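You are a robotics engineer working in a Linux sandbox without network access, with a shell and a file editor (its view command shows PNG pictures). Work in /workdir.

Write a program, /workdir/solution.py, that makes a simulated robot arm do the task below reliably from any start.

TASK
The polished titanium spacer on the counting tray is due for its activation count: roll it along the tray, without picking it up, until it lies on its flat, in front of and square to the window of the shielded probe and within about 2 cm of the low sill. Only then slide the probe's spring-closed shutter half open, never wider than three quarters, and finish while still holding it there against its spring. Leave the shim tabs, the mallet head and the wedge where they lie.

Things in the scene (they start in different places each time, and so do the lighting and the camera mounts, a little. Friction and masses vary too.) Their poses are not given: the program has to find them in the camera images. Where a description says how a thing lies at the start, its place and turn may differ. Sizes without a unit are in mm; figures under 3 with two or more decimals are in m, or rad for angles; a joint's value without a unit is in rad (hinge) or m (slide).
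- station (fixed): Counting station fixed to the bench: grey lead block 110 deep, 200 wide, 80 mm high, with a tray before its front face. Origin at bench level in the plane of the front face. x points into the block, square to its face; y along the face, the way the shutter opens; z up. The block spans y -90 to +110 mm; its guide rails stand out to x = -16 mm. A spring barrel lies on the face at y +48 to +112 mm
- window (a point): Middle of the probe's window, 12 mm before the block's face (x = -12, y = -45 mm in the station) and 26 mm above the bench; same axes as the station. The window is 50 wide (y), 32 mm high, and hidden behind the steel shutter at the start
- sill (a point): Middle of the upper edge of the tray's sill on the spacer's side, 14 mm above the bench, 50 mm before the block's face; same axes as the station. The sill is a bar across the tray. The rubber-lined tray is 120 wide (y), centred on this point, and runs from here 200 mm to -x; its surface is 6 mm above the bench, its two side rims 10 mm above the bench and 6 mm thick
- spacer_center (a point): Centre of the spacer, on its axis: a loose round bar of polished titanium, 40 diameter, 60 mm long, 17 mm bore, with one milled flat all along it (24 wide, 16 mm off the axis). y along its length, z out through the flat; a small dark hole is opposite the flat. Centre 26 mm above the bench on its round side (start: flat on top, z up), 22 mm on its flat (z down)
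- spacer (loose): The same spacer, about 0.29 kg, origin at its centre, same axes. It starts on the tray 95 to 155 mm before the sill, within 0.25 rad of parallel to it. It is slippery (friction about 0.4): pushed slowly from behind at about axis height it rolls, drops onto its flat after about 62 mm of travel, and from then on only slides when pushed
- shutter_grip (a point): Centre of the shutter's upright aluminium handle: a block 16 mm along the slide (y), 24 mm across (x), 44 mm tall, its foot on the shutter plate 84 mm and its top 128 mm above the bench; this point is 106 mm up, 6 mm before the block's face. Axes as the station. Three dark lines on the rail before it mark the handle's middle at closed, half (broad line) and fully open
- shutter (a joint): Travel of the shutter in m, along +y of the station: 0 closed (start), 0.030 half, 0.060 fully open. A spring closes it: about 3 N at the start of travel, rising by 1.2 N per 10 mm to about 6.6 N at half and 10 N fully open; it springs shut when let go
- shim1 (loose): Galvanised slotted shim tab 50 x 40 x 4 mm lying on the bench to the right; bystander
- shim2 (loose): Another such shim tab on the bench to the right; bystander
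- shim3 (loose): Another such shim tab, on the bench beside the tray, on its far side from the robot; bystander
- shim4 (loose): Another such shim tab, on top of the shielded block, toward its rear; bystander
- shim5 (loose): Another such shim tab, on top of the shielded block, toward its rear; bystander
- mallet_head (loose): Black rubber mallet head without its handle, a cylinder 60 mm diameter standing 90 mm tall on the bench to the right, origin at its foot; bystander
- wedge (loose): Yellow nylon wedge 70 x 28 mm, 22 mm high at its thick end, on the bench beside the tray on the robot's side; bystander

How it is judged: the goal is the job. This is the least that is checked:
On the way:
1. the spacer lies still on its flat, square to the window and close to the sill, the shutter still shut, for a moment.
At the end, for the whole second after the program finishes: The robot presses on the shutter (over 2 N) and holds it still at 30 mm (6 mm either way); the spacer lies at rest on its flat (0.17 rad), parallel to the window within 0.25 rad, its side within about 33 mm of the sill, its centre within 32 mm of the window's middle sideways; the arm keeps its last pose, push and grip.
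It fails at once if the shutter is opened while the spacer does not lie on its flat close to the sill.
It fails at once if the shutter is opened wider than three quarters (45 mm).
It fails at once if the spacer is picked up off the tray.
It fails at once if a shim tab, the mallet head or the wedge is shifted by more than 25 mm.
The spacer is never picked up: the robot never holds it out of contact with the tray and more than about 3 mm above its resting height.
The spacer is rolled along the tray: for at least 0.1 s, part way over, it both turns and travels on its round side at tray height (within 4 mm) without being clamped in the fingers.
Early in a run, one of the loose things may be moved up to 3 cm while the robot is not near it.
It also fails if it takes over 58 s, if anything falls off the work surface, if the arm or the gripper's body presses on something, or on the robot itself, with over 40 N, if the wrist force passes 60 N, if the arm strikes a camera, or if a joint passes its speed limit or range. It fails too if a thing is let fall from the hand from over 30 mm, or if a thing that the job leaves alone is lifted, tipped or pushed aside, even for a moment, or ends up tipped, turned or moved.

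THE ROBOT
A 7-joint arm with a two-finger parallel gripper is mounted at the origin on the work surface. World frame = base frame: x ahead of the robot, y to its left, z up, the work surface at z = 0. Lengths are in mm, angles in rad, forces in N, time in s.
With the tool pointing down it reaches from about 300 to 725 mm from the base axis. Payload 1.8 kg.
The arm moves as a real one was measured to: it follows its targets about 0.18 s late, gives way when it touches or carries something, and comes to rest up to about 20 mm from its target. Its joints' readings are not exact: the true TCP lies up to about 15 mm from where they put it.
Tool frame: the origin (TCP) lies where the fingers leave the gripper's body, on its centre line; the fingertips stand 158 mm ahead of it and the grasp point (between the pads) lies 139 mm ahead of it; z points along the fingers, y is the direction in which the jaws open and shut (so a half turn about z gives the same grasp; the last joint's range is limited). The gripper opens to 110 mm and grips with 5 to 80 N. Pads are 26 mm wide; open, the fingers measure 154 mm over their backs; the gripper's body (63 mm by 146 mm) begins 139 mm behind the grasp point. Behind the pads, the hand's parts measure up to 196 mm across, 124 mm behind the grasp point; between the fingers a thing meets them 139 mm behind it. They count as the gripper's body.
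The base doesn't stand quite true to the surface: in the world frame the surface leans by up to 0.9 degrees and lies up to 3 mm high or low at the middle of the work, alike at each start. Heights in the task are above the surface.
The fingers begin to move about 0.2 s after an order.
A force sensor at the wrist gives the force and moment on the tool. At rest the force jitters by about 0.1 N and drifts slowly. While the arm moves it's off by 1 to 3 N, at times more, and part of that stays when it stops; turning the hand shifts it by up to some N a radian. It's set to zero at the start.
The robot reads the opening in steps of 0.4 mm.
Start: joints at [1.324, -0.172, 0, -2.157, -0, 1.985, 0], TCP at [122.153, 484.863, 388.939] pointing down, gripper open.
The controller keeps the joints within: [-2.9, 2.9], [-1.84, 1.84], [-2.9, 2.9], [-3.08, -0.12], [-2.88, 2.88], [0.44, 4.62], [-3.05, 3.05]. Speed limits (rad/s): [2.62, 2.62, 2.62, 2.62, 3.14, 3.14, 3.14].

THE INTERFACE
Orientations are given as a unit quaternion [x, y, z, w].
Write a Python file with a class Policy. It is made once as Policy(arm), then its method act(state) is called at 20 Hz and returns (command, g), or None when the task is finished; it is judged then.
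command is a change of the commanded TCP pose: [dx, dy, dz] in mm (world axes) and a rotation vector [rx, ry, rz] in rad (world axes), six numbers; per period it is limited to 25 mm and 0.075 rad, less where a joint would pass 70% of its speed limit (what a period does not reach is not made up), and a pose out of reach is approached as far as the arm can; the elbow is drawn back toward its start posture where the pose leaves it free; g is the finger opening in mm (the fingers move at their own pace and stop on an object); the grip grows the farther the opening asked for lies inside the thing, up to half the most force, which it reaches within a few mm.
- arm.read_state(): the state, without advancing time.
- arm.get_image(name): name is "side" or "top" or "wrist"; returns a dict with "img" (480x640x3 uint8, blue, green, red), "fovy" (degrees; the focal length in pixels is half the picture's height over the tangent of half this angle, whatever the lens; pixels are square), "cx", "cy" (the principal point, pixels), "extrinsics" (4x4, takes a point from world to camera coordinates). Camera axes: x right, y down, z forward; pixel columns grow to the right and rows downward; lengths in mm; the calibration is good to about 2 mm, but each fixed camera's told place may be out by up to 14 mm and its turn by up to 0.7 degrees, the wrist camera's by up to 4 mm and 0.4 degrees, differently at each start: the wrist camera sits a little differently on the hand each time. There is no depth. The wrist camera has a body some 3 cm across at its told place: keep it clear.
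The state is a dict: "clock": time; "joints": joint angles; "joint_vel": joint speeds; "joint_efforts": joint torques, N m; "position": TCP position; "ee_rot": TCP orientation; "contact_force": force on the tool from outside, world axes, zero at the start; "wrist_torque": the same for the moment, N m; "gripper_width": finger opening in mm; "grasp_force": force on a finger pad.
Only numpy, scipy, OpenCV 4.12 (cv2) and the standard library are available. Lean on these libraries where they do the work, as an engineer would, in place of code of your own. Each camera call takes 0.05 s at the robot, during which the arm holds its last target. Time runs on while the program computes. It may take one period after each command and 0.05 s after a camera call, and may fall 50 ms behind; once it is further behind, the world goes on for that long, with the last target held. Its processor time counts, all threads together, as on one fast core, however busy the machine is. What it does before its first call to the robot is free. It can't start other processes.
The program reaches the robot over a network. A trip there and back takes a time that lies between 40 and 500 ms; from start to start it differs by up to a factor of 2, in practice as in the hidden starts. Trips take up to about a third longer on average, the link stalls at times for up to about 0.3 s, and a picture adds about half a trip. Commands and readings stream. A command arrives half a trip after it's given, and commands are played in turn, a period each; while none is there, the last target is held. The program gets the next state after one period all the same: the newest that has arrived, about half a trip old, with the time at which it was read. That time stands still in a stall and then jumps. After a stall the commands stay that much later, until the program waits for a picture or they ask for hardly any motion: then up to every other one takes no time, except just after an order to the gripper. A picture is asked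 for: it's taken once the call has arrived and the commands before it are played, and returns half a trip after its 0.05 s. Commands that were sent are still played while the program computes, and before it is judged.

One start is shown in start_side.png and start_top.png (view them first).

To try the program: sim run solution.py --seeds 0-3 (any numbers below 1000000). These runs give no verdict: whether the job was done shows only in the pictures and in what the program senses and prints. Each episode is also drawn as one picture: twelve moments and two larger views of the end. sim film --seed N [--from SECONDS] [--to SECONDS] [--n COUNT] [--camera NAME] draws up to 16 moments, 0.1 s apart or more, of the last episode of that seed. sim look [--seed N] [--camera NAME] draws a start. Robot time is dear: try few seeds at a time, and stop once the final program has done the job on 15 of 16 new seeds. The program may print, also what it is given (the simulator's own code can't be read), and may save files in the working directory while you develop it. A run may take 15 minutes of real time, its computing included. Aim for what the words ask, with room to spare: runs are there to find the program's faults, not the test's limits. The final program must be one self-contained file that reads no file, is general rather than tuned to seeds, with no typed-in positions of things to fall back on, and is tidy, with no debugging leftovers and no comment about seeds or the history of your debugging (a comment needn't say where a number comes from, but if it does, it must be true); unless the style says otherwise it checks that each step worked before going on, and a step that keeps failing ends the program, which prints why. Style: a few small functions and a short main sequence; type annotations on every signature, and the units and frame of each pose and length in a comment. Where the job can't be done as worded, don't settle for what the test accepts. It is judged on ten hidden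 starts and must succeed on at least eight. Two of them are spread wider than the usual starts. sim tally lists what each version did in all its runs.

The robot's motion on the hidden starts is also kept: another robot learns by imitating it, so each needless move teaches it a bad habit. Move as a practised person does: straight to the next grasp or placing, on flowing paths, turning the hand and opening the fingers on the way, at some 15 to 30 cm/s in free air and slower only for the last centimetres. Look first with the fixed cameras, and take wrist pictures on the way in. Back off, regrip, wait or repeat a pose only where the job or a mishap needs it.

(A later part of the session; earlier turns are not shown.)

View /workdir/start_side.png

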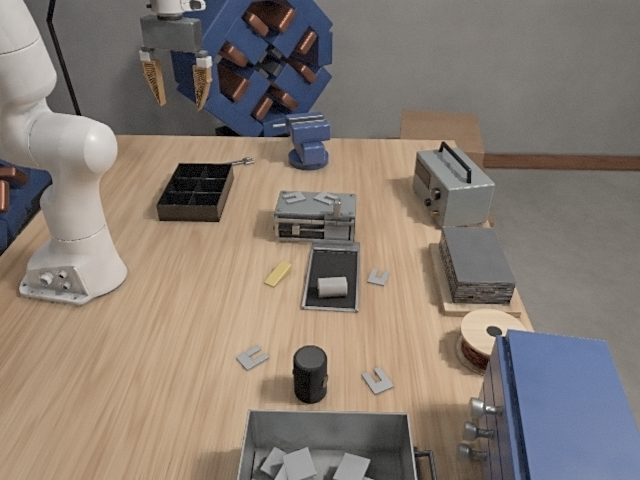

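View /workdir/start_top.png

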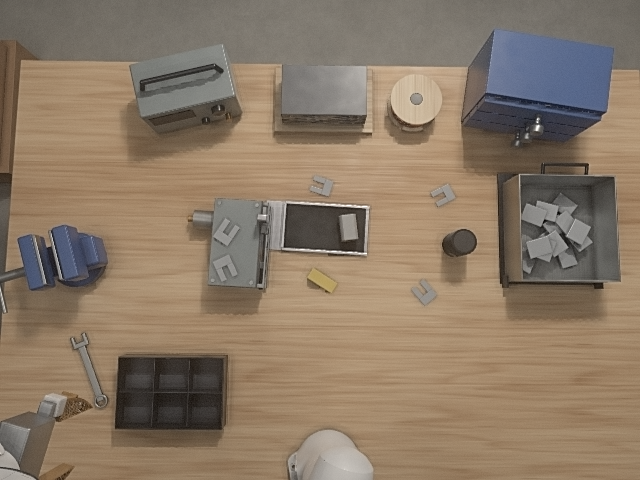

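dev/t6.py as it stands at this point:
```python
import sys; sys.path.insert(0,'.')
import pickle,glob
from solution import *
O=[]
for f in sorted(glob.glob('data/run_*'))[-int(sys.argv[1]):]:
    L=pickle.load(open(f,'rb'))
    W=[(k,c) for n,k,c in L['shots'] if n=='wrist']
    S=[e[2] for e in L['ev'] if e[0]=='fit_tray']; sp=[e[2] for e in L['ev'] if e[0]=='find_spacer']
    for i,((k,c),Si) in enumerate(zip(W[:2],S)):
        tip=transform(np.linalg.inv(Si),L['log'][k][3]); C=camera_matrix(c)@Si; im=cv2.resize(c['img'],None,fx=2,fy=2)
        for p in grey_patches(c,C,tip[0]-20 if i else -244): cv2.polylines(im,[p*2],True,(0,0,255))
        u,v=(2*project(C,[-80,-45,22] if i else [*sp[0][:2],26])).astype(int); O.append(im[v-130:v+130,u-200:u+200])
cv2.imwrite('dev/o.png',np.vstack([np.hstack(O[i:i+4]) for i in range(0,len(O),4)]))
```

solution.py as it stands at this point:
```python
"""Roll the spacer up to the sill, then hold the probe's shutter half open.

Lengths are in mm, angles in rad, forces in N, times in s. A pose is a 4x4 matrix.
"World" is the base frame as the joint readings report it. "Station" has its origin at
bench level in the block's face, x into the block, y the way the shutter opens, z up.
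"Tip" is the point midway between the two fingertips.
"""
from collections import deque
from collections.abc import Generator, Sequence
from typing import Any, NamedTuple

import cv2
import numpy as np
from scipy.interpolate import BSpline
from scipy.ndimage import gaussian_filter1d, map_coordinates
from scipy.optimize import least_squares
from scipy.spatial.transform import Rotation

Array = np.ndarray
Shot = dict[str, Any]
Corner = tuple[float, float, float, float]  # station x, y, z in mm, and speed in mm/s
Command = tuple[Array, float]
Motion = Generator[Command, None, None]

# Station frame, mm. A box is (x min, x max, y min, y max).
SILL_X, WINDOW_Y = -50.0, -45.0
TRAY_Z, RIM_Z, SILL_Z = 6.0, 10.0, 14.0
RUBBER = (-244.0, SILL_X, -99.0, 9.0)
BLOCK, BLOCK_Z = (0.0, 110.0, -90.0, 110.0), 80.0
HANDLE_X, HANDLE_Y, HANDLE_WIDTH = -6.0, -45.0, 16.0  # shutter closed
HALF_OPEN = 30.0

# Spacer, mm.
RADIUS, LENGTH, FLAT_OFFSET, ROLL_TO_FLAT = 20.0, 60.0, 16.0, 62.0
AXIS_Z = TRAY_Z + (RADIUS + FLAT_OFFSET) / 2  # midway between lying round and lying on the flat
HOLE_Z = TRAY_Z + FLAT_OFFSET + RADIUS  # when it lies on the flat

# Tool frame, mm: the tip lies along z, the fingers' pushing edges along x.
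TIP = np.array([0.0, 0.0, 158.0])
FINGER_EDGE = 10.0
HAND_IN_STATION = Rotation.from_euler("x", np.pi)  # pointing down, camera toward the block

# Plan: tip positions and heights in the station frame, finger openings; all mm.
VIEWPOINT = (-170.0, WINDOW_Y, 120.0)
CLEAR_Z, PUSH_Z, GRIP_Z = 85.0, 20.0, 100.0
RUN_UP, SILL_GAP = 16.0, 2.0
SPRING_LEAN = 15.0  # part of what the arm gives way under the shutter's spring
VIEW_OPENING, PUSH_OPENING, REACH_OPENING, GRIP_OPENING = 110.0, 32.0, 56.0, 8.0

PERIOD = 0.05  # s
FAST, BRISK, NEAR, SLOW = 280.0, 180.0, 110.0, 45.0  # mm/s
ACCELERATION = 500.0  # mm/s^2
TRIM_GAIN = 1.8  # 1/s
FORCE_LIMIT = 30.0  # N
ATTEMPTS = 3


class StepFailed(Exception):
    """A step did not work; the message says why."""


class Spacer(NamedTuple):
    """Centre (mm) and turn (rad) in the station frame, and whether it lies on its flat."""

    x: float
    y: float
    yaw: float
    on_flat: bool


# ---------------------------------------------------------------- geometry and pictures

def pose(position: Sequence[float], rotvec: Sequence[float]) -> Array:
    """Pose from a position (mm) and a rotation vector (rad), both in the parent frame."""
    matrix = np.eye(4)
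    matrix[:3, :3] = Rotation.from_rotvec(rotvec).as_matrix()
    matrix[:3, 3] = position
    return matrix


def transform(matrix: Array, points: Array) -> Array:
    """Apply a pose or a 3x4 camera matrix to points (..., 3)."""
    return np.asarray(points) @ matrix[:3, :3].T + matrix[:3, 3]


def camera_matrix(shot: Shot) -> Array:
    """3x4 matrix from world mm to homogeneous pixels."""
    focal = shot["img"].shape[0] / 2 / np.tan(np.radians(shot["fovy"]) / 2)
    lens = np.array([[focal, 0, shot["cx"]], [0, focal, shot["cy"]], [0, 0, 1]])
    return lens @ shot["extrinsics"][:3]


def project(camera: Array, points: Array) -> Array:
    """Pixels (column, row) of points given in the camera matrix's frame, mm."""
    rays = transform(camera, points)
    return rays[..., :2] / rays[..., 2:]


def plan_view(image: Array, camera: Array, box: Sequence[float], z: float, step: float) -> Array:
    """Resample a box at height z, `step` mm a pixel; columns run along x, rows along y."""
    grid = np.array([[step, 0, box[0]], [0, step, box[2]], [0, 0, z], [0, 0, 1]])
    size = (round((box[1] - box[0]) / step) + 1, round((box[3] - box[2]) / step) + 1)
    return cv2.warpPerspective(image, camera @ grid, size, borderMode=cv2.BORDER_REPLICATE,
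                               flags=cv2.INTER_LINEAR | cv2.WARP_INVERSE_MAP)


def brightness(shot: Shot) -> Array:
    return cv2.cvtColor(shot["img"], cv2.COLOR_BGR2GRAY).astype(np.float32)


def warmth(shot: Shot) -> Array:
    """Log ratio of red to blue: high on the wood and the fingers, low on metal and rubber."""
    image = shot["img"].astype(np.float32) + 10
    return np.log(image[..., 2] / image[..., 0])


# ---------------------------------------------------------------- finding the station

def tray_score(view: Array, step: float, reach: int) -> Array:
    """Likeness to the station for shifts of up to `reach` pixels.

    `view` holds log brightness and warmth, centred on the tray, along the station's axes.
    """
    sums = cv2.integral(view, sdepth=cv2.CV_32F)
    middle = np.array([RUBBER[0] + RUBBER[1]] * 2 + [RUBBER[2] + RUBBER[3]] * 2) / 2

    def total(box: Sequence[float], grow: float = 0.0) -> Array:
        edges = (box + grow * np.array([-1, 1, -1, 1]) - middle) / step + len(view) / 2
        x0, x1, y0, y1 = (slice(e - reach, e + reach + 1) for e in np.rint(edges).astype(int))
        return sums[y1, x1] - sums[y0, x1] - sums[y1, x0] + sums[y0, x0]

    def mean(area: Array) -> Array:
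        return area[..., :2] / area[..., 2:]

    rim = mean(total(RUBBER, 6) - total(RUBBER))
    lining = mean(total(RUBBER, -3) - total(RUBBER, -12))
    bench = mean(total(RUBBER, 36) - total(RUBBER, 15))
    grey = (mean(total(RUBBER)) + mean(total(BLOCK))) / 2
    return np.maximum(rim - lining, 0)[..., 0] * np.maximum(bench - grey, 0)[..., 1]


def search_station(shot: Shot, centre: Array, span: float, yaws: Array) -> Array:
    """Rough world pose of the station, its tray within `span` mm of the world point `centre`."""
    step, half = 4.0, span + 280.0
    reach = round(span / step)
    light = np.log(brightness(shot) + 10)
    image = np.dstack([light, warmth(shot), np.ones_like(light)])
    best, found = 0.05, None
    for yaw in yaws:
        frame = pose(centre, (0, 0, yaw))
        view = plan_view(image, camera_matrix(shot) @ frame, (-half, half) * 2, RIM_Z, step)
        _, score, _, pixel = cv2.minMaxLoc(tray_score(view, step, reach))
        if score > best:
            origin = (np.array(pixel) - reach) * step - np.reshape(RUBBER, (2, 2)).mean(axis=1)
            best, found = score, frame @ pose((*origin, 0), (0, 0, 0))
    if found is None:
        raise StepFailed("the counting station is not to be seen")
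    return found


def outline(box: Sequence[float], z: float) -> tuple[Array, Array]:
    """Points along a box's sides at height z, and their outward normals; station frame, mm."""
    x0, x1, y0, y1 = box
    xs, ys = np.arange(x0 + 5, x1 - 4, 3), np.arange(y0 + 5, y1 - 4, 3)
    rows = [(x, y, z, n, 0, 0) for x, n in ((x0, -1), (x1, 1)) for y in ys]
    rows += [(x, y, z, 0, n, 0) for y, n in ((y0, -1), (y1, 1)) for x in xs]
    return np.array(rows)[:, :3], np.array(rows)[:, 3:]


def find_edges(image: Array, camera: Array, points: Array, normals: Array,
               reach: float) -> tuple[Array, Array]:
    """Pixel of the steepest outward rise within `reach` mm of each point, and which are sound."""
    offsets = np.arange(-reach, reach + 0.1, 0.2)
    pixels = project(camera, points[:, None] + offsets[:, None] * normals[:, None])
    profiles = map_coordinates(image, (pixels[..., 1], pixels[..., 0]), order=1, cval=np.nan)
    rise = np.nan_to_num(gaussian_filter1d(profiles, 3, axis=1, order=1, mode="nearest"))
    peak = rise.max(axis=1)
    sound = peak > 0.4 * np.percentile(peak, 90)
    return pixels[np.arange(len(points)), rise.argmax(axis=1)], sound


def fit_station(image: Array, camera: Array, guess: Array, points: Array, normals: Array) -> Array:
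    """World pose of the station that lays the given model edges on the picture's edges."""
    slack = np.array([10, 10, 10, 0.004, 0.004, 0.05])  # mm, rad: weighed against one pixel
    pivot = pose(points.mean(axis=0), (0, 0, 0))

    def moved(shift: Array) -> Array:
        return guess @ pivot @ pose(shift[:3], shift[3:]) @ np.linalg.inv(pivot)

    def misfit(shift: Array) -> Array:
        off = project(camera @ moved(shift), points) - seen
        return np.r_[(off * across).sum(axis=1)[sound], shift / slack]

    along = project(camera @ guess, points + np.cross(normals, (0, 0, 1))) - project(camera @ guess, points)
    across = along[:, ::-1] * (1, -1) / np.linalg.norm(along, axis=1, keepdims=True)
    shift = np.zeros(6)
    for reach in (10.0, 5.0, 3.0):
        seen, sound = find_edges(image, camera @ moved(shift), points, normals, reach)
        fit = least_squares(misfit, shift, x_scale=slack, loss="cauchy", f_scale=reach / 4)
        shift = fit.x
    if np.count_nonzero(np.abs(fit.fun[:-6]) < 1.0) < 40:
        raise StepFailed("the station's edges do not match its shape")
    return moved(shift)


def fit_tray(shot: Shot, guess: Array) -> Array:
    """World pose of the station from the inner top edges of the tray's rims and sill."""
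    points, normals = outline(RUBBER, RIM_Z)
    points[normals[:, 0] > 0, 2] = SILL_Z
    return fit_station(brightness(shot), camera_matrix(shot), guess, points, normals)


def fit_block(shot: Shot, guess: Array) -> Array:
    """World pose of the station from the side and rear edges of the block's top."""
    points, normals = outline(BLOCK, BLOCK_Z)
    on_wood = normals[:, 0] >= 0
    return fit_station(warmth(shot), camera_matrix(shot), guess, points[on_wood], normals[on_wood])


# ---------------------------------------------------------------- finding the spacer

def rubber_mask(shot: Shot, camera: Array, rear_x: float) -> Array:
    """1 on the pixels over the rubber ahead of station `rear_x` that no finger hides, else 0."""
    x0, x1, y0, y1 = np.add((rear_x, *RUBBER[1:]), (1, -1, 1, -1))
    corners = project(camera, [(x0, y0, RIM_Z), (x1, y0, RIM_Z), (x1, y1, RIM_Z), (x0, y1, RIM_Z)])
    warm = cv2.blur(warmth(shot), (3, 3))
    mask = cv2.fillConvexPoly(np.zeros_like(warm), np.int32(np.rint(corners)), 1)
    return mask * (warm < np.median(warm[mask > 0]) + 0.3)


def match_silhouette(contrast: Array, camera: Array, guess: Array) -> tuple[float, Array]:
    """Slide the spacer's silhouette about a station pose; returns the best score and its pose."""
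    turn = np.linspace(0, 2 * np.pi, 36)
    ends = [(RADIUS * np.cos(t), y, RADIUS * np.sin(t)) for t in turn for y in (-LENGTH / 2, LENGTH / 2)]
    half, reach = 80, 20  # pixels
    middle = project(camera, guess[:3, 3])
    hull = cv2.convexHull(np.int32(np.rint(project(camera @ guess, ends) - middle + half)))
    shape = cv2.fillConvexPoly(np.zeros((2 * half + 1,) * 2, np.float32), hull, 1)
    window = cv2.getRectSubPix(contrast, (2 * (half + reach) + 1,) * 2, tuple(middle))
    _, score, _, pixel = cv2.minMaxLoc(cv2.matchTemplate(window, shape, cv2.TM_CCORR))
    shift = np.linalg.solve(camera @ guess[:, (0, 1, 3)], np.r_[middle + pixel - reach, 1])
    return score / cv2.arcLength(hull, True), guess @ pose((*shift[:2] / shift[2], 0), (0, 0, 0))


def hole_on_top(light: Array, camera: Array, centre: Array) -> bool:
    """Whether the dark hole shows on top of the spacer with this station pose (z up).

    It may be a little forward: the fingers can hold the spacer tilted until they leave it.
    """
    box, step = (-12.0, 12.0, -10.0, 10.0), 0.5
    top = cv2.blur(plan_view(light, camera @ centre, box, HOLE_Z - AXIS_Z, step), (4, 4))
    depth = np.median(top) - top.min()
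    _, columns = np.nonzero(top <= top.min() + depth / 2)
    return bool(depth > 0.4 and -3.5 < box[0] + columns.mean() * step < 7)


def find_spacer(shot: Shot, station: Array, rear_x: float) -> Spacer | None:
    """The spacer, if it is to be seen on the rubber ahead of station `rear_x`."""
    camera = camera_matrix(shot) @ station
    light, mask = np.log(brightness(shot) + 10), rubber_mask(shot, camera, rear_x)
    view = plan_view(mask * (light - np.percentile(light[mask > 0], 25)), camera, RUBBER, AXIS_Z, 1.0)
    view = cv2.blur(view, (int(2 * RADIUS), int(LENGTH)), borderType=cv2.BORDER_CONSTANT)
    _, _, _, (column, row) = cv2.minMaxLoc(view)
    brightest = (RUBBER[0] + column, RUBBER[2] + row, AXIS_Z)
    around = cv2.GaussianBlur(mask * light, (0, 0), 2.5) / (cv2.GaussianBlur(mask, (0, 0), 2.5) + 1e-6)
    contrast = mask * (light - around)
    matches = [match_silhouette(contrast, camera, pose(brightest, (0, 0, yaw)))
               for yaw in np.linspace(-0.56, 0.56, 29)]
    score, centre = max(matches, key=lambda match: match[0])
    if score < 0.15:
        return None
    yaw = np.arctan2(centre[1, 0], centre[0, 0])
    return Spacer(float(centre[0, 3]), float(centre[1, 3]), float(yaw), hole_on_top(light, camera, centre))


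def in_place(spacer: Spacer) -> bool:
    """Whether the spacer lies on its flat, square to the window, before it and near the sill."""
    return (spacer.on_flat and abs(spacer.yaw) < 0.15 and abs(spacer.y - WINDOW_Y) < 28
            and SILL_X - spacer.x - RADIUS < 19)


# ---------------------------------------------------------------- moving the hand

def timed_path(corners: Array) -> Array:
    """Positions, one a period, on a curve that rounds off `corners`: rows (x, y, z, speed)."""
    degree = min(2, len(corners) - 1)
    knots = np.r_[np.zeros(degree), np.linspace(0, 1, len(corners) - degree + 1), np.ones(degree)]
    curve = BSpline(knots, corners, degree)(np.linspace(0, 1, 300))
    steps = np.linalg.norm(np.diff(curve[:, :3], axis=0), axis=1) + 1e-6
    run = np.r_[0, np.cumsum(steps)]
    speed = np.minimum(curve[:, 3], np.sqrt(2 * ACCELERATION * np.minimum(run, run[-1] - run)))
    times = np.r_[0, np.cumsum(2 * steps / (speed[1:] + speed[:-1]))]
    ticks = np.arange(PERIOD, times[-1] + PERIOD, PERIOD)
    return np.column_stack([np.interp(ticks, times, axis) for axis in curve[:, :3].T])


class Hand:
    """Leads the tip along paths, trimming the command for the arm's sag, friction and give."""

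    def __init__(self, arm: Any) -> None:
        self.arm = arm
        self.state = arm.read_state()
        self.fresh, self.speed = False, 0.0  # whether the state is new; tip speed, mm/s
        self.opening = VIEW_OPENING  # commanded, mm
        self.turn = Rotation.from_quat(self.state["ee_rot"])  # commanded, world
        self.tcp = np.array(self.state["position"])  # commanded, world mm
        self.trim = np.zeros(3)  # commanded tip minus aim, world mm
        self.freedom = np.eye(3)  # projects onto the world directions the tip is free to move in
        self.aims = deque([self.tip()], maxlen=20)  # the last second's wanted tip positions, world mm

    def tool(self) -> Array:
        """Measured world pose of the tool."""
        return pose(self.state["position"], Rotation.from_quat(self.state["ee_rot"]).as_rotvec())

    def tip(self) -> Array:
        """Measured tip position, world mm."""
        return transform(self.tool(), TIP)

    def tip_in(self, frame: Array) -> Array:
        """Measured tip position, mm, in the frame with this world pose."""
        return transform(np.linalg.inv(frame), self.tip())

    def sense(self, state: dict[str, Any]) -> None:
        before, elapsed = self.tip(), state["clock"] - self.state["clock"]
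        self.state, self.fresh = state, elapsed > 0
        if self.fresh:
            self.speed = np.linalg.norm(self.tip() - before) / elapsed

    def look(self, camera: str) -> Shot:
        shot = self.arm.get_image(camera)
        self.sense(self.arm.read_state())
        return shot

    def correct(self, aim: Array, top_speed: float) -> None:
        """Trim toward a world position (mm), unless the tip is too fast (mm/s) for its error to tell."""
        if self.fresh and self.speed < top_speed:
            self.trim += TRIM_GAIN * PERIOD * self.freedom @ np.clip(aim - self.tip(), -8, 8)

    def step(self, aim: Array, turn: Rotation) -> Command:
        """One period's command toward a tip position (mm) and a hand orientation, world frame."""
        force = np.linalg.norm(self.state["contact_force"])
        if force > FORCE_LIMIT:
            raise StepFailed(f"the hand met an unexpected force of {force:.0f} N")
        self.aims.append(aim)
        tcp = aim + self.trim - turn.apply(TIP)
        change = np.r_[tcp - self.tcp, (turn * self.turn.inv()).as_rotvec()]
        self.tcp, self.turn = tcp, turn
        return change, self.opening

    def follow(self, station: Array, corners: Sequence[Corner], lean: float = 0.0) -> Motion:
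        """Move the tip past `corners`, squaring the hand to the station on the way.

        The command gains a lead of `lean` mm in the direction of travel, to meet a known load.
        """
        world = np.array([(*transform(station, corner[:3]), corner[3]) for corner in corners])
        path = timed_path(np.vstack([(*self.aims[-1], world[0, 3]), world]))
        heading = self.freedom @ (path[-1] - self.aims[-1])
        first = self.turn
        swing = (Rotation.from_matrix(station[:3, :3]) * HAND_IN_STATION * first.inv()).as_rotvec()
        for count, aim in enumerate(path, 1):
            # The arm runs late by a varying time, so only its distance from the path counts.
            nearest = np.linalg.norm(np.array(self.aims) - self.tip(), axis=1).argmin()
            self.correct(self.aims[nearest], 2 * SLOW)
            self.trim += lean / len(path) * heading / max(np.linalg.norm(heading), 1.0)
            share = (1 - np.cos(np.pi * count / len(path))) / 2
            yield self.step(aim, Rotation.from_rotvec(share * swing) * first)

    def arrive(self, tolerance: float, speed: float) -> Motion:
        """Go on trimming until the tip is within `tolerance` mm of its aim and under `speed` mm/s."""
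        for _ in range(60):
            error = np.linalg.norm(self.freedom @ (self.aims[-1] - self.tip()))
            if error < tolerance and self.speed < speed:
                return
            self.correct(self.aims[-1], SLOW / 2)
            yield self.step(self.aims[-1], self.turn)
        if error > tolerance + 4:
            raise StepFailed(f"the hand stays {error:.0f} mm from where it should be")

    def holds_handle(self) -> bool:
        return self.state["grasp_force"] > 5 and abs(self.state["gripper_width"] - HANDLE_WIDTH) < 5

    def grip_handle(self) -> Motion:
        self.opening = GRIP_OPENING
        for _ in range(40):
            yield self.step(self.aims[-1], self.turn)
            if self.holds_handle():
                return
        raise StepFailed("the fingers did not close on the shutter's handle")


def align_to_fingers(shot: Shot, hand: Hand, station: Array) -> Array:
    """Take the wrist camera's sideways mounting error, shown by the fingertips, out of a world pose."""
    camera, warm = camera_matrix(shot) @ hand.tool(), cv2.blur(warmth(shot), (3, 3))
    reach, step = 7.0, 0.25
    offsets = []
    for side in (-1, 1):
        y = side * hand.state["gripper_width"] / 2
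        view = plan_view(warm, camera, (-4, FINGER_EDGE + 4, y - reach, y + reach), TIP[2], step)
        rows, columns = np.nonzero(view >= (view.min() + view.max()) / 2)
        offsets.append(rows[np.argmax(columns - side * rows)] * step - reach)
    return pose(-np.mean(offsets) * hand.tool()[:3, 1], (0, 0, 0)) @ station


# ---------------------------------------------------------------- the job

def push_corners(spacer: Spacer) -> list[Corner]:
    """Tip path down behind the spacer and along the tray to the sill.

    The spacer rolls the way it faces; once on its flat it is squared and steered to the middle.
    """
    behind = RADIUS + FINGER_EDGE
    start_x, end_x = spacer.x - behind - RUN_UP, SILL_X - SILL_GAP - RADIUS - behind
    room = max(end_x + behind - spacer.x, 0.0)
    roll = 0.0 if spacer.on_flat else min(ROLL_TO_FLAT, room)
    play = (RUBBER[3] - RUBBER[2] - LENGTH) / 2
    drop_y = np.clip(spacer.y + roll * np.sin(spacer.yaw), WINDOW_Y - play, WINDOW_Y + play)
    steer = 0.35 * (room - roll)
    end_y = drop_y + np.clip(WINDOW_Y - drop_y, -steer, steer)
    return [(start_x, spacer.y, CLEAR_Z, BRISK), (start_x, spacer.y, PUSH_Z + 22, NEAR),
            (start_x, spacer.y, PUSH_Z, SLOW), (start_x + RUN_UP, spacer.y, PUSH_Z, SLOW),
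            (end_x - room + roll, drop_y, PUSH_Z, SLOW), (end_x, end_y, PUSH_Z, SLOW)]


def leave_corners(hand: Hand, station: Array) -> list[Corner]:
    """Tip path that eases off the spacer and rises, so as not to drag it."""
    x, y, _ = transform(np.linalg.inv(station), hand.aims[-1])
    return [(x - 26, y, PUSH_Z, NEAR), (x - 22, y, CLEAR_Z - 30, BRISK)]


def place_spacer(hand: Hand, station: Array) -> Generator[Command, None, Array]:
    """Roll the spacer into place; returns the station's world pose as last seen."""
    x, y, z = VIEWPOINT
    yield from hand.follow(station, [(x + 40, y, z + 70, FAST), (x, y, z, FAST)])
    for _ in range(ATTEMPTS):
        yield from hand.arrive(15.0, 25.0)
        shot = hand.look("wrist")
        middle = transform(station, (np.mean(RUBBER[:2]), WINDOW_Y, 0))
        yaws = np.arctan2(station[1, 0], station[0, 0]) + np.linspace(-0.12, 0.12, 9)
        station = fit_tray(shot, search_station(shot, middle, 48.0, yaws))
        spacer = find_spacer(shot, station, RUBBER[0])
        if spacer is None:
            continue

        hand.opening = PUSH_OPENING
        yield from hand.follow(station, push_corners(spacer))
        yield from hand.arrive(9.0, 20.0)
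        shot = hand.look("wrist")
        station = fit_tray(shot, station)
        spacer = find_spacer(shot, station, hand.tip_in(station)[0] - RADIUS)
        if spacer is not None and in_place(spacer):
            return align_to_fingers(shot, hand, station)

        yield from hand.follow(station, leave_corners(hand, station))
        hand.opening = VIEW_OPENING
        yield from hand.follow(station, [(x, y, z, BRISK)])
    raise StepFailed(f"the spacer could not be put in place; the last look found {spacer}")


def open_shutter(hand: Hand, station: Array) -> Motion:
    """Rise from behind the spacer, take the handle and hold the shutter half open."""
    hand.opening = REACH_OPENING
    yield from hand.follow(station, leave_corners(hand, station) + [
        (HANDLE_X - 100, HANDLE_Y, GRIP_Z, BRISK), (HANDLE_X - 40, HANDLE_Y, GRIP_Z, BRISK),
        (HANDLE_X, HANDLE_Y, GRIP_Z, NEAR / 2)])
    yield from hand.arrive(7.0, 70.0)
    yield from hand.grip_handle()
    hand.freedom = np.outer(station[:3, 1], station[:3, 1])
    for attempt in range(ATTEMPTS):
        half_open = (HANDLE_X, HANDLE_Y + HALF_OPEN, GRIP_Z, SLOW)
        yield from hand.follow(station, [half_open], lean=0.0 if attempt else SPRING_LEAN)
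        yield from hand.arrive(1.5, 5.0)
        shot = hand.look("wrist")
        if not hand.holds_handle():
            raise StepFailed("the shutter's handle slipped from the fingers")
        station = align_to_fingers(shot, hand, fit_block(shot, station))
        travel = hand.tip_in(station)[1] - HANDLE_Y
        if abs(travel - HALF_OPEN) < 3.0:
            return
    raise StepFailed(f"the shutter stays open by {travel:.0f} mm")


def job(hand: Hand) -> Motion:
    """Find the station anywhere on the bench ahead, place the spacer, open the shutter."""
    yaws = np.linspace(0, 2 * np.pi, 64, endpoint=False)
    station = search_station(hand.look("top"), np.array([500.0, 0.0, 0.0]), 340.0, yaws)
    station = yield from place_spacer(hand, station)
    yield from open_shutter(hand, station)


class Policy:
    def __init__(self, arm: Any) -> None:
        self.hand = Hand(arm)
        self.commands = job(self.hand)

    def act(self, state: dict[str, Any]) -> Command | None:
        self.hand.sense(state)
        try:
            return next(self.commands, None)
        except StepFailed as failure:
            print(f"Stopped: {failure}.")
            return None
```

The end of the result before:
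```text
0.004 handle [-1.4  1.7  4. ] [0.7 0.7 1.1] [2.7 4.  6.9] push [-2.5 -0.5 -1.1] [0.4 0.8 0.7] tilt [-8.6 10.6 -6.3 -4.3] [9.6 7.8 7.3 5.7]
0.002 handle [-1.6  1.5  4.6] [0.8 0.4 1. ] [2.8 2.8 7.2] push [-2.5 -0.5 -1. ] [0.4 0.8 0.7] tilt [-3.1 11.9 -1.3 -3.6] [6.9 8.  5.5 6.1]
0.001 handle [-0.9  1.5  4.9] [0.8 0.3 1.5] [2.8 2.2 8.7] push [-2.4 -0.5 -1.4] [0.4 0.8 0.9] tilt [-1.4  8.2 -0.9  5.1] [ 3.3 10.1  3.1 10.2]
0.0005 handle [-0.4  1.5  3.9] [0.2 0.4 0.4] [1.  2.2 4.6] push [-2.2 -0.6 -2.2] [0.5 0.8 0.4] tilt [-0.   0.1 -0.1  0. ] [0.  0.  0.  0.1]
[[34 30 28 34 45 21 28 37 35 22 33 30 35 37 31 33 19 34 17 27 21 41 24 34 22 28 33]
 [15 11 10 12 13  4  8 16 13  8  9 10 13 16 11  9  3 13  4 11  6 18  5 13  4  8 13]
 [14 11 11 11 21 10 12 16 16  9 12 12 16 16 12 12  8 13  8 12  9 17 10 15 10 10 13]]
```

```bash
cd /workdir; python3 - <<'E'
s=open('solution.py').read()
a=s.index("def fit_station"); b=s.index("def fit_tray")
s=s[:a]+'''def fit_station(image: Array, camera: Array, guess: Array, points: Array, normals: Array) -> Array:
    """World pose of the upright station that lays the given model edges on the picture's edges."""
    slack = np.array([10, 10, 10, 0.05])  # x, y, z in mm and turn in rad, each worth one pixel
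    pivot = pose(points.mean(axis=0), (0, 0, 0))
    ahead = points + np.cross(normals, (0, 0, 1))
    along = project(camera @ guess, ahead) - project(camera @ guess, points)
    across = along[:, ::-1] * (1, -1) / np.linalg.norm(along, axis=1, keepdims=True)

    def moved(shift: Array) -> Array:
        return guess @ pivot @ pose(shift[:3], (0, 0, shift[3])) @ np.linalg.inv(pivot)

    def misfit(shift: Array, seen: Array, sound: Array) -> Array:
        off = project(camera @ moved(shift), points) - seen
        return np.r_[shift / slack, (off * across).sum(axis=1)[sound]]

    shift = np.zeros(4)
    for reach in (10.0, 5.0, 3.0):
        edges = find_edges(image, camera @ moved(shift), points, normals, reach)
        fit = least_squares(misfit, shift, args=edges, x_scale=slack, loss="cauchy", f_scale=reach / 4)
        shift = fit.x
    if np.count_nonzero(np.abs(fit.fun[4:]) < 1.5) < 35:
        raise StepFailed("the station's edges do not match its shape")
    return moved(shift)


'''+s[b:]
def R(a,b):
    global s
    assert a in s,a
    s=s.replace(a,b)
R("32.0, 56.0, 8.0","32.0, 70.0, 8.0")
R('''(HANDLE_X - 40, HANDLE_Y, GRIP_Z, BRISK),
        (HANDLE_X, HANDLE_Y, GRIP_Z, NEAR / 2)])''','''(HANDLE_X - 40, HANDLE_Y, GRIP_Z, NEAR),
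        (HANDLE_X, HANDLE_Y, GRIP_Z, SLOW)])''')
R('''    top = cv2.blur(plan_view(light, camera @ centre, box, HOLE_Z - AXIS_Z, step), (4, 4))''','''    top = cv2.blur(plan_view(light, camera @ centre, box, HOLE_Z - AXIS_Z, step), (4, 4))''')
open('solution.py','w').write(s)
E
cat > dev/t8.py <<'E'
import sys; sys.path.insert(0,'.')
import pickle,glob,numpy as np, solution as s
f0=s.least_squares; N=[]
def f1(*a,**k):
    r=f0(*a,**k); N.append((np.abs(r.fun[4:])<1.5).sum()); return r
s.least_squares=f1; O=[]
for f in sorted(glob.glob('data/run_*')):
    L=pickle.load(open(f,'rb'))
    if not any(e[0]=='fit_block' for e in L['ev']): continue
    W=[c for n,k,c in L['shots'] if n=='wrist']; S1=s.fit_tray(W[0],L['ev'][1][2]); S2=s.fit_tray(W[1],S1); S3=s.fit_block(W[2],S2); O.append(N[-7::3])
print(np.array(O).T)
E
python3 dev/t8.py; cat solution.py; awk 'length>110' solution.py
```

```text
[[190 190 190 190 190 190 190 190 190 190 190 190 190 190 190 190 190 190
  190 190 190 190 157 190 190 190 190]
 [ 80  77  71  79  70  79  70  48  75  72  76  81  75  74  78  77  78  79
   75  77  71  76  78  77  74  73  79]
 [122 123 124 123 123 123 121 122 123 123 124 123 123 122 124 124 123 122
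  124 124 124 122 124 122 123 123 124]]
"""Roll the spacer up to the sill, then hold the probe's shutter half open.

Lengths are in mm, angles in rad, forces in N, times in s. A pose is a 4x4 matrix.
"World" is the base frame as the joint readings report it. "Station" has its origin at
bench level in the block's face, x into the block, y the way the shutter opens, z up.
"Tip" is the point midway between the two fingertips.
"""
from collections import deque
from collections.abc import Generator, Sequence
from typing import Any, NamedTuple

import cv2
import numpy as np
from scipy.interpolate import BSpline
from scipy.ndimage import gaussian_filter1d, map_coordinates
from scipy.optimize import least_squares
from scipy.spatial.transform import Rotation

Array = np.ndarray
Shot = dict[str, Any]
Corner = tuple[float, float, float, float]  # station x, y, z in mm, and speed in mm/s
Command = tuple[Array, float]
Motion = Generator[Command, None, None]

# Station frame, mm. A box is (x min, x max, y min, y max).
SILL_X, WINDOW_Y = -50.0, -45.0
TRAY_Z, RIM_Z, SILL_Z = 6.0, 10.0, 14.0
RUBBER = (-244.0, SILL_X, -99.0, 9.0)
BLOCK, BLOCK_Z = (0.0, 110.0, -90.0, 110.0), 80.0
HANDLE_X, HANDLE_Y, HANDLE_WIDTH = -6.0, -45.0, 16.0  # shutter closed
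HALF_OPEN = 30.0

# Spacer, mm.
RADIUS, LENGTH, FLAT_OFFSET, ROLL_TO_FLAT = 20.0, 60.0, 16.0, 62.0
AXIS_Z = TRAY_Z + (RADIUS + FLAT_OFFSET) / 2  # midway between lying round and lying on the flat
HOLE_Z = TRAY_Z + FLAT_OFFSET + RADIUS  # when it lies on the flat

# Tool frame, mm: the tip lies along z, the fingers' pushing edges along x.
TIP = np.array([0.0, 0.0, 158.0])
FINGER_EDGE = 10.0
HAND_IN_STATION = Rotation.from_euler("x", np.pi)  # pointing down, camera toward the block

# Plan: tip positions and heights in the station frame, finger openings; all mm.
VIEWPOINT = (-170.0, WINDOW_Y, 120.0)
CLEAR_Z, PUSH_Z, GRIP_Z = 85.0, 20.0, 100.0
RUN_UP, SILL_GAP = 16.0, 2.0
SPRING_LEAN = 15.0  # part of what the arm gives way under the shutter's spring
VIEW_OPENING, PUSH_OPENING, REACH_OPENING, GRIP_OPENING = 110.0, 32.0, 70.0, 8.0

PERIOD = 0.05  # s
FAST, BRISK, NEAR, SLOW = 280.0, 180.0, 110.0, 45.0  # mm/s
ACCELERATION = 500.0  # mm/s^2
TRIM_GAIN = 1.8  # 1/s
FORCE_LIMIT = 30.0  # N
ATTEMPTS = 3


class StepFailed(Exception):
    """A step did not work; the message says why."""


class Spacer(NamedTuple):
    """Centre (mm) and turn (rad) in the station frame, and whether it lies on its flat."""

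    x: float
    y: float
    yaw: float
    on_flat: bool


# ---------------------------------------------------------------- geometry and pictures

def pose(position: Sequence[float], rotvec: Sequence[float]) -> Array:
    """Pose from a position (mm) and a rotation vector (rad), both in the parent frame."""
    matrix = np.eye(4)
    matrix[:3, :3] = Rotation.from_rotvec(rotvec).as_matrix()
    matrix[:3, 3] = position
    return matrix


def transform(matrix: Array, points: Array) -> Array:
    """Apply a pose or a 3x4 camera matrix to points (..., 3)."""
    return np.asarray(points) @ matrix[:3, :3].T + matrix[:3, 3]


def camera_matrix(shot: Shot) -> Array:
    """3x4 matrix from world mm to homogeneous pixels."""
    focal = shot["img"].shape[0] / 2 / np.tan(np.radians(shot["fovy"]) / 2)
    lens = np.array([[focal, 0, shot["cx"]], [0, focal, shot["cy"]], [0, 0, 1]])
    return lens @ shot["extrinsics"][:3]


def project(camera: Array, points: Array) -> Array:
    """Pixels (column, row) of points given in the camera matrix's frame, mm."""
    rays = transform(camera, points)
    return rays[..., :2] / rays[..., 2:]


def plan_view(image: Array, camera: Array, box: Sequence[float], z: float, step: float) -> Array:
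    """Resample a box at height z, `step` mm a pixel; columns run along x, rows along y."""
    grid = np.array([[step, 0, box[0]], [0, step, box[2]], [0, 0, z], [0, 0, 1]])
    size = (round((box[1] - box[0]) / step) + 1, round((box[3] - box[2]) / step) + 1)
    return cv2.warpPerspective(image, camera @ grid, size, borderMode=cv2.BORDER_REPLICATE,
                               flags=cv2.INTER_LINEAR | cv2.WARP_INVERSE_MAP)


def brightness(shot: Shot) -> Array:
    return cv2.cvtColor(shot["img"], cv2.COLOR_BGR2GRAY).astype(np.float32)


def warmth(shot: Shot) -> Array:
    """Log ratio of red to blue: high on the wood and the fingers, low on metal and rubber."""
    image = shot["img"].astype(np.float32) + 10
    return np.log(image[..., 2] / image[..., 0])


# ---------------------------------------------------------------- finding the station

def tray_score(view: Array, step: float, reach: int) -> Array:
    """Likeness to the station for shifts of up to `reach` pixels.

    `view` holds log brightness and warmth, centred on the tray, along the station's axes.
    """
    sums = cv2.integral(view, sdepth=cv2.CV_32F)
    middle = np.array([RUBBER[0] + RUBBER[1]] * 2 + [RUBBER[2] + RUBBER[3]] * 2) / 2

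    def total(box: Sequence[float], grow: float = 0.0) -> Array:
        edges = (box + grow * np.array([-1, 1, -1, 1]) - middle) / step + len(view) / 2
        x0, x1, y0, y1 = (slice(e - reach, e + reach + 1) for e in np.rint(edges).astype(int))
        return sums[y1, x1] - sums[y0, x1] - sums[y1, x0] + sums[y0, x0]

    def mean(area: Array) -> Array:
        return area[..., :2] / area[..., 2:]

    rim = mean(total(RUBBER, 6) - total(RUBBER))
    lining = mean(total(RUBBER, -3) - total(RUBBER, -12))
    bench = mean(total(RUBBER, 36) - total(RUBBER, 15))
    grey = (mean(total(RUBBER)) + mean(total(BLOCK))) / 2
    return np.maximum(rim - lining, 0)[..., 0] * np.maximum(bench - grey, 0)[..., 1]


def search_station(shot: Shot, centre: Array, span: float, yaws: Array) -> Array:
    """Rough world pose of the station, its tray within `span` mm of the world point `centre`."""
    step, half = 4.0, span + 280.0
    reach = round(span / step)
    light = np.log(brightness(shot) + 10)
    image = np.dstack([light, warmth(shot), np.ones_like(light)])
    best, found = 0.05, None
    for yaw in yaws:
        frame = pose(centre, (0, 0, yaw))
        view = plan_view(image, camera_matrix(shot) @ frame, (-half, half) * 2, RIM_Z, step)
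        _, score, _, pixel = cv2.minMaxLoc(tray_score(view, step, reach))
        if score > best:
            origin = (np.array(pixel) - reach) * step - np.reshape(RUBBER, (2, 2)).mean(axis=1)
            best, found = score, frame @ pose((*origin, 0), (0, 0, 0))
    if found is None:
        raise StepFailed("the counting station is not to be seen")
    return found


def outline(box: Sequence[float], z: float) -> tuple[Array, Array]:
    """Points along a box's sides at height z, and their outward normals; station frame, mm."""
    x0, x1, y0, y1 = box
    xs, ys = np.arange(x0 + 5, x1 - 4, 3), np.arange(y0 + 5, y1 - 4, 3)
    rows = [(x, y, z, n, 0, 0) for x, n in ((x0, -1), (x1, 1)) for y in ys]
    rows += [(x, y, z, 0, n, 0) for y, n in ((y0, -1), (y1, 1)) for x in xs]
    return np.array(rows)[:, :3], np.array(rows)[:, 3:]


def find_edges(image: Array, camera: Array, points: Array, normals: Array,
               reach: float) -> tuple[Array, Array]:
    """Pixel of the steepest outward rise within `reach` mm of each point, and which are sound."""
    offsets = np.arange(-reach, reach + 0.1, 0.2)
    pixels = project(camera, points[:, None] + offsets[:, None] * normals[:, None])
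    profiles = map_coordinates(image, (pixels[..., 1], pixels[..., 0]), order=1, cval=np.nan)
    rise = np.nan_to_num(gaussian_filter1d(profiles, 3, axis=1, order=1, mode="nearest"))
    peak = rise.max(axis=1)
    sound = peak > 0.4 * np.percentile(peak, 90)
    return pixels[np.arange(len(points)), rise.argmax(axis=1)], sound


def fit_station(image: Array, camera: Array, guess: Array, points: Array, normals: Array) -> Array:
    """World pose of the upright station that lays the given model edges on the picture's edges."""
    slack = np.array([10, 10, 10, 0.05])  # x, y, z in mm and turn in rad, each worth one pixel
    pivot = pose(points.mean(axis=0), (0, 0, 0))
    ahead = points + np.cross(normals, (0, 0, 1))
    along = project(camera @ guess, ahead) - project(camera @ guess, points)
    across = along[:, ::-1] * (1, -1) / np.linalg.norm(along, axis=1, keepdims=True)

    def moved(shift: Array) -> Array:
        return guess @ pivot @ pose(shift[:3], (0, 0, shift[3])) @ np.linalg.inv(pivot)

    def misfit(shift: Array, seen: Array, sound: Array) -> Array:
        off = project(camera @ moved(shift), points) - seen
        return np.r_[shift / slack, (off * across).sum(axis=1)[sound]]

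    shift = np.zeros(4)
    for reach in (10.0, 5.0, 3.0):
        edges = find_edges(image, camera @ moved(shift), points, normals, reach)
        fit = least_squares(misfit, shift, args=edges, x_scale=slack, loss="cauchy", f_scale=reach / 4)
        shift = fit.x
    if np.count_nonzero(np.abs(fit.fun[4:]) < 1.5) < 35:
        raise StepFailed("the station's edges do not match its shape")
    return moved(shift)


def fit_tray(shot: Shot, guess: Array) -> Array:
    """World pose of the station from the inner top edges of the tray's rims and sill."""
    points, normals = outline(RUBBER, RIM_Z)
    points[normals[:, 0] > 0, 2] = SILL_Z
    return fit_station(brightness(shot), camera_matrix(shot), guess, points, normals)


def fit_block(shot: Shot, guess: Array) -> Array:
    """World pose of the station from the side and rear edges of the block's top."""
    points, normals = outline(BLOCK, BLOCK_Z)
    on_wood = normals[:, 0] >= 0
    return fit_station(warmth(shot), camera_matrix(shot), guess, points[on_wood], normals[on_wood])


# ---------------------------------------------------------------- finding the spacer

def rubber_mask(shot: Shot, camera: Array, rear_x: float) -> Array:
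    """1 on the pixels over the rubber ahead of station `rear_x` that no finger hides, else 0."""
    x0, x1, y0, y1 = np.add((rear_x, *RUBBER[1:]), (1, -1, 1, -1))
    corners = project(camera, [(x0, y0, RIM_Z), (x1, y0, RIM_Z), (x1, y1, RIM_Z), (x0, y1, RIM_Z)])
    warm = cv2.blur(warmth(shot), (3, 3))
    mask = cv2.fillConvexPoly(np.zeros_like(warm), np.int32(np.rint(corners)), 1)
    return mask * (warm < np.median(warm[mask > 0]) + 0.3)


def match_silhouette(contrast: Array, camera: Array, guess: Array) -> tuple[float, Array]:
    """Slide the spacer's silhouette about a station pose; returns the best score and its pose."""
    turn = np.linspace(0, 2 * np.pi, 36)
    ends = [(RADIUS * np.cos(t), y, RADIUS * np.sin(t)) for t in turn for y in (-LENGTH / 2, LENGTH / 2)]
    half, reach = 80, 20  # pixels
    middle = project(camera, guess[:3, 3])
    hull = cv2.convexHull(np.int32(np.rint(project(camera @ guess, ends) - middle + half)))
    shape = cv2.fillConvexPoly(np.zeros((2 * half + 1,) * 2, np.float32), hull, 1)
    window = cv2.getRectSubPix(contrast, (2 * (half + reach) + 1,) * 2, tuple(middle))
    _, score, _, pixel = cv2.minMaxLoc(cv2.matchTemplate(window, shape, cv2.TM_CCORR))
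    shift = np.linalg.solve(camera @ guess[:, (0, 1, 3)], np.r_[middle + pixel - reach, 1])
    return score / cv2.arcLength(hull, True), guess @ pose((*shift[:2] / shift[2], 0), (0, 0, 0))


def hole_on_top(light: Array, camera: Array, centre: Array) -> bool:
    """Whether the dark hole shows on top of the spacer with this station pose (z up).

    It may be a little forward: the fingers can hold the spacer tilted until they leave it.
    """
    box, step = (-12.0, 12.0, -10.0, 10.0), 0.5
    top = cv2.blur(plan_view(light, camera @ centre, box, HOLE_Z - AXIS_Z, step), (4, 4))
    depth = np.median(top) - top.min()
    _, columns = np.nonzero(top <= top.min() + depth / 2)
    return bool(depth > 0.4 and -3.5 < box[0] + columns.mean() * step < 7)


def find_spacer(shot: Shot, station: Array, rear_x: float) -> Spacer | None:
    """The spacer, if it is to be seen on the rubber ahead of station `rear_x`."""
    camera = camera_matrix(shot) @ station
    light, mask = np.log(brightness(shot) + 10), rubber_mask(shot, camera, rear_x)
    view = plan_view(mask * (light - np.percentile(light[mask > 0], 25)), camera, RUBBER, AXIS_Z, 1.0)
    view = cv2.blur(view, (int(2 * RADIUS), int(LENGTH)), borderType=cv2.BORDER_CONSTANT)
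    _, _, _, (column, row) = cv2.minMaxLoc(view)
    brightest = (RUBBER[0] + column, RUBBER[2] + row, AXIS_Z)
    around = cv2.GaussianBlur(mask * light, (0, 0), 2.5) / (cv2.GaussianBlur(mask, (0, 0), 2.5) + 1e-6)
    contrast = mask * (light - around)
    matches = [match_silhouette(contrast, camera, pose(brightest, (0, 0, yaw)))
               for yaw in np.linspace(-0.56, 0.56, 29)]
    score, centre = max(matches, key=lambda match: match[0])
    if score < 0.15:
        return None
    yaw = np.arctan2(centre[1, 0], centre[0, 0])
    return Spacer(float(centre[0, 3]), float(centre[1, 3]), float(yaw), hole_on_top(light, camera, centre))


def in_place(spacer: Spacer) -> bool:
    """Whether the spacer lies on its flat, square to the window, before it and near the sill."""
    return (spacer.on_flat and abs(spacer.yaw) < 0.15 and abs(spacer.y - WINDOW_Y) < 28
            and SILL_X - spacer.x - RADIUS < 19)


# ---------------------------------------------------------------- moving the hand

def timed_path(corners: Array) -> Array:
    """Positions, one a period, on a curve that rounds off `corners`: rows (x, y, z, speed)."""
    degree = min(2, len(corners) - 1)
    knots = np.r_[np.zeros(degree), np.linspace(0, 1, len(corners) - degree + 1), np.ones(degree)]
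    curve = BSpline(knots, corners, degree)(np.linspace(0, 1, 300))
    steps = np.linalg.norm(np.diff(curve[:, :3], axis=0), axis=1) + 1e-6
    run = np.r_[0, np.cumsum(steps)]
    speed = np.minimum(curve[:, 3], np.sqrt(2 * ACCELERATION * np.minimum(run, run[-1] - run)))
    times = np.r_[0, np.cumsum(2 * steps / (speed[1:] + speed[:-1]))]
    ticks = np.arange(PERIOD, times[-1] + PERIOD, PERIOD)
    return np.column_stack([np.interp(ticks, times, axis) for axis in curve[:, :3].T])


class Hand:
    """Leads the tip along paths, trimming the command for the arm's sag, friction and give."""

    def __init__(self, arm: Any) -> None:
        self.arm = arm
        self.state = arm.read_state()
        self.fresh, self.speed = False, 0.0  # whether the state is new; tip speed, mm/s
        self.opening = VIEW_OPENING  # commanded, mm
        self.turn = Rotation.from_quat(self.state["ee_rot"])  # commanded, world
        self.tcp = np.array(self.state["position"])  # commanded, world mm
        self.trim = np.zeros(3)  # commanded tip minus aim, world mm
        self.freedom = np.eye(3)  # projects onto the world directions the tip is free to move in
        self.aims = deque([self.tip()], maxlen=20)  # the last second's wanted tip positions, world mm

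    def tool(self) -> Array:
        """Measured world pose of the tool."""
        return pose(self.state["position"], Rotation.from_quat(self.state["ee_rot"]).as_rotvec())

    def tip(self) -> Array:
        """Measured tip position, world mm."""
        return transform(self.tool(), TIP)

    def tip_in(self, frame: Array) -> Array:
        """Measured tip position, mm, in the frame with this world pose."""
        return transform(np.linalg.inv(frame), self.tip())

    def sense(self, state: dict[str, Any]) -> None:
        before, elapsed = self.tip(), state["clock"] - self.state["clock"]
        self.state, self.fresh = state, elapsed > 0
        if self.fresh:
            self.speed = np.linalg.norm(self.tip() - before) / elapsed

    def look(self, camera: str) -> Shot:
        shot = self.arm.get_image(camera)
        self.sense(self.arm.read_state())
        return shot

    def correct(self, aim: Array, top_speed: float) -> None:
        """Trim toward a world position (mm), unless the tip is too fast (mm/s) for its error to tell."""
        if self.fresh and self.speed < top_speed:
            self.trim += TRIM_GAIN * PERIOD * self.freedom @ np.clip(aim - self.tip(), -8, 8)

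    def step(self, aim: Array, turn: Rotation) -> Command:
        """One period's command toward a tip position (mm) and a hand orientation, world frame."""
        force = np.linalg.norm(self.state["contact_force"])
        if force > FORCE_LIMIT:
            raise StepFailed(f"the hand met an unexpected force of {force:.0f} N")
        self.aims.append(aim)
        tcp = aim + self.trim - turn.apply(TIP)
        change = np.r_[tcp - self.tcp, (turn * self.turn.inv()).as_rotvec()]
        self.tcp, self.turn = tcp, turn
        return change, self.opening

    def follow(self, station: Array, corners: Sequence[Corner], lean: float = 0.0) -> Motion:
        """Move the tip past `corners`, squaring the hand to the station on the way.

        The command gains a lead of `lean` mm in the direction of travel, to meet a known load.
        """
        world = np.array([(*transform(station, corner[:3]), corner[3]) for corner in corners])
        path = timed_path(np.vstack([(*self.aims[-1], world[0, 3]), world]))
        heading = self.freedom @ (path[-1] - self.aims[-1])
        first = self.turn
        swing = (Rotation.from_matrix(station[:3, :3]) * HAND_IN_STATION * first.inv()).as_rotvec()
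        for count, aim in enumerate(path, 1):
            # The arm runs late by a varying time, so only its distance from the path counts.
            nearest = np.linalg.norm(np.array(self.aims) - self.tip(), axis=1).argmin()
            self.correct(self.aims[nearest], 2 * SLOW)
            self.trim += lean / len(path) * heading / max(np.linalg.norm(heading), 1.0)
            share = (1 - np.cos(np.pi * count / len(path))) / 2
            yield self.step(aim, Rotation.from_rotvec(share * swing) * first)

    def arrive(self, tolerance: float, speed: float) -> Motion:
        """Go on trimming until the tip is within `tolerance` mm of its aim and under `speed` mm/s."""
        for _ in range(60):
            error = np.linalg.norm(self.freedom @ (self.aims[-1] - self.tip()))
            if error < tolerance and self.speed < speed:
                return
            self.correct(self.aims[-1], SLOW / 2)
            yield self.step(self.aims[-1], self.turn)
        if error > tolerance + 4:
            raise StepFailed(f"the hand stays {error:.0f} mm from where it should be")

    def holds_handle(self) -> bool:
        return self.state["grasp_force"] > 5 and abs(self.state["gripper_width"] - HANDLE_WIDTH) < 5

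    def grip_handle(self) -> Motion:
        self.opening = GRIP_OPENING
        for _ in range(40):
            yield self.step(self.aims[-1], self.turn)
            if self.holds_handle():
                return
        raise StepFailed("the fingers did not close on the shutter's handle")


def align_to_fingers(shot: Shot, hand: Hand, station: Array) -> Array:
    """Take the wrist camera's sideways mounting error, shown by the fingertips, out of a world pose."""
    camera, warm = camera_matrix(shot) @ hand.tool(), cv2.blur(warmth(shot), (3, 3))
    reach, step = 7.0, 0.25
    offsets = []
    for side in (-1, 1):
        y = side * hand.state["gripper_width"] / 2
        view = plan_view(warm, camera, (-4, FINGER_EDGE + 4, y - reach, y + reach), TIP[2], step)
        rows, columns = np.nonzero(view >= (view.min() + view.max()) / 2)
        offsets.append(rows[np.argmax(columns - side * rows)] * step - reach)
    return pose(-np.mean(offsets) * hand.tool()[:3, 1], (0, 0, 0)) @ station


# ---------------------------------------------------------------- the job

def push_corners(spacer: Spacer) -> list[Corner]:
    """Tip path down behind the spacer and along the tray to the sill.

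    The spacer rolls the way it faces; once on its flat it is squared and steered to the middle.
    """
    behind = RADIUS + FINGER_EDGE
    start_x, end_x = spacer.x - behind - RUN_UP, SILL_X - SILL_GAP - RADIUS - behind
    room = max(end_x + behind - spacer.x, 0.0)
    roll = 0.0 if spacer.on_flat else min(ROLL_TO_FLAT, room)
    play = (RUBBER[3] - RUBBER[2] - LENGTH) / 2
    drop_y = np.clip(spacer.y + roll * np.sin(spacer.yaw), WINDOW_Y - play, WINDOW_Y + play)
    steer = 0.35 * (room - roll)
    end_y = drop_y + np.clip(WINDOW_Y - drop_y, -steer, steer)
    return [(start_x, spacer.y, CLEAR_Z, BRISK), (start_x, spacer.y, PUSH_Z + 22, NEAR),
            (start_x, spacer.y, PUSH_Z, SLOW), (start_x + RUN_UP, spacer.y, PUSH_Z, SLOW),
            (end_x - room + roll, drop_y, PUSH_Z, SLOW), (end_x, end_y, PUSH_Z, SLOW)]


def leave_corners(hand: Hand, station: Array) -> list[Corner]:
    """Tip path that eases off the spacer and rises, so as not to drag it."""
    x, y, _ = transform(np.linalg.inv(station), hand.aims[-1])
    return [(x - 26, y, PUSH_Z, NEAR), (x - 22, y, CLEAR_Z - 30, BRISK)]


def place_spacer(hand: Hand, station: Array) -> Generator[Command, None, Array]:
    """Roll the spacer into place; returns the station's world pose as last seen."""
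    x, y, z = VIEWPOINT
    yield from hand.follow(station, [(x + 40, y, z + 70, FAST), (x, y, z, FAST)])
    for _ in range(ATTEMPTS):
        yield from hand.arrive(15.0, 25.0)
        shot = hand.look("wrist")
        middle = transform(station, (np.mean(RUBBER[:2]), WINDOW_Y, 0))
        yaws = np.arctan2(station[1, 0], station[0, 0]) + np.linspace(-0.12, 0.12, 9)
        station = fit_tray(shot, search_station(shot, middle, 48.0, yaws))
        spacer = find_spacer(shot, station, RUBBER[0])
        if spacer is None:
            continue

        hand.opening = PUSH_OPENING
        yield from hand.follow(station, push_corners(spacer))
        yield from hand.arrive(9.0, 20.0)
        shot = hand.look("wrist")
        station = fit_tray(shot, station)
        spacer = find_spacer(shot, station, hand.tip_in(station)[0] - RADIUS)
        if spacer is not None and in_place(spacer):
            return align_to_fingers(shot, hand, station)

        yield from hand.follow(station, leave_corners(hand, station))
        hand.opening = VIEW_OPENING
        yield from hand.follow(station, [(x, y, z, BRISK)])
    raise StepFailed(f"the spacer could not be put in place; the last look found {spacer}")


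def open_shutter(hand: Hand, station: Array) -> Motion:
    """Rise from behind the spacer, take the handle and hold the shutter half open."""
    hand.opening = REACH_OPENING
    yield from hand.follow(station, leave_corners(hand, station) + [
        (HANDLE_X - 100, HANDLE_Y, GRIP_Z, BRISK), (HANDLE_X - 40, HANDLE_Y, GRIP_Z, NEAR),
        (HANDLE_X, HANDLE_Y, GRIP_Z, SLOW)])
    yield from hand.arrive(7.0, 70.0)
    yield from hand.grip_handle()
    hand.freedom = np.outer(station[:3, 1], station[:3, 1])
    for attempt in range(ATTEMPTS):
        half_open = (HANDLE_X, HANDLE_Y + HALF_OPEN, GRIP_Z, SLOW)
        yield from hand.follow(station, [half_open], lean=0.0 if attempt else SPRING_LEAN)
        yield from hand.arrive(1.5, 5.0)
        shot = hand.look("wrist")
        if not hand.holds_handle():
            raise StepFailed("the shutter's handle slipped from the fingers")
        station = align_to_fingers(shot, hand, fit_block(shot, station))
        travel = hand.tip_in(station)[1] - HANDLE_Y
        if abs(travel - HALF_OPEN) < 3.0:
            return
    raise StepFailed(f"the shutter stays open by {travel:.0f} mm")


def job(hand: Hand) -> Motion:
    """Find the station anywhere on the bench ahead, place the spacer, open the shutter."""
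    yaws = np.linspace(0, 2 * np.pi, 64, endpoint=False)
    station = search_station(hand.look("top"), np.array([500.0, 0.0, 0.0]), 340.0, yaws)
    station = yield from place_spacer(hand, station)
    yield from open_shutter(hand, station)


class Policy:
    def __init__(self, arm: Any) -> None:
        self.hand = Hand(arm)
        self.commands = job(self.hand)

    def act(self, state: dict[str, Any]) -> Command | None:
        self.hand.sense(state)
        try:
            return next(self.commands, None)
        except StepFailed as failure:
            print(f"Stopped: {failure}.")
            return None
```

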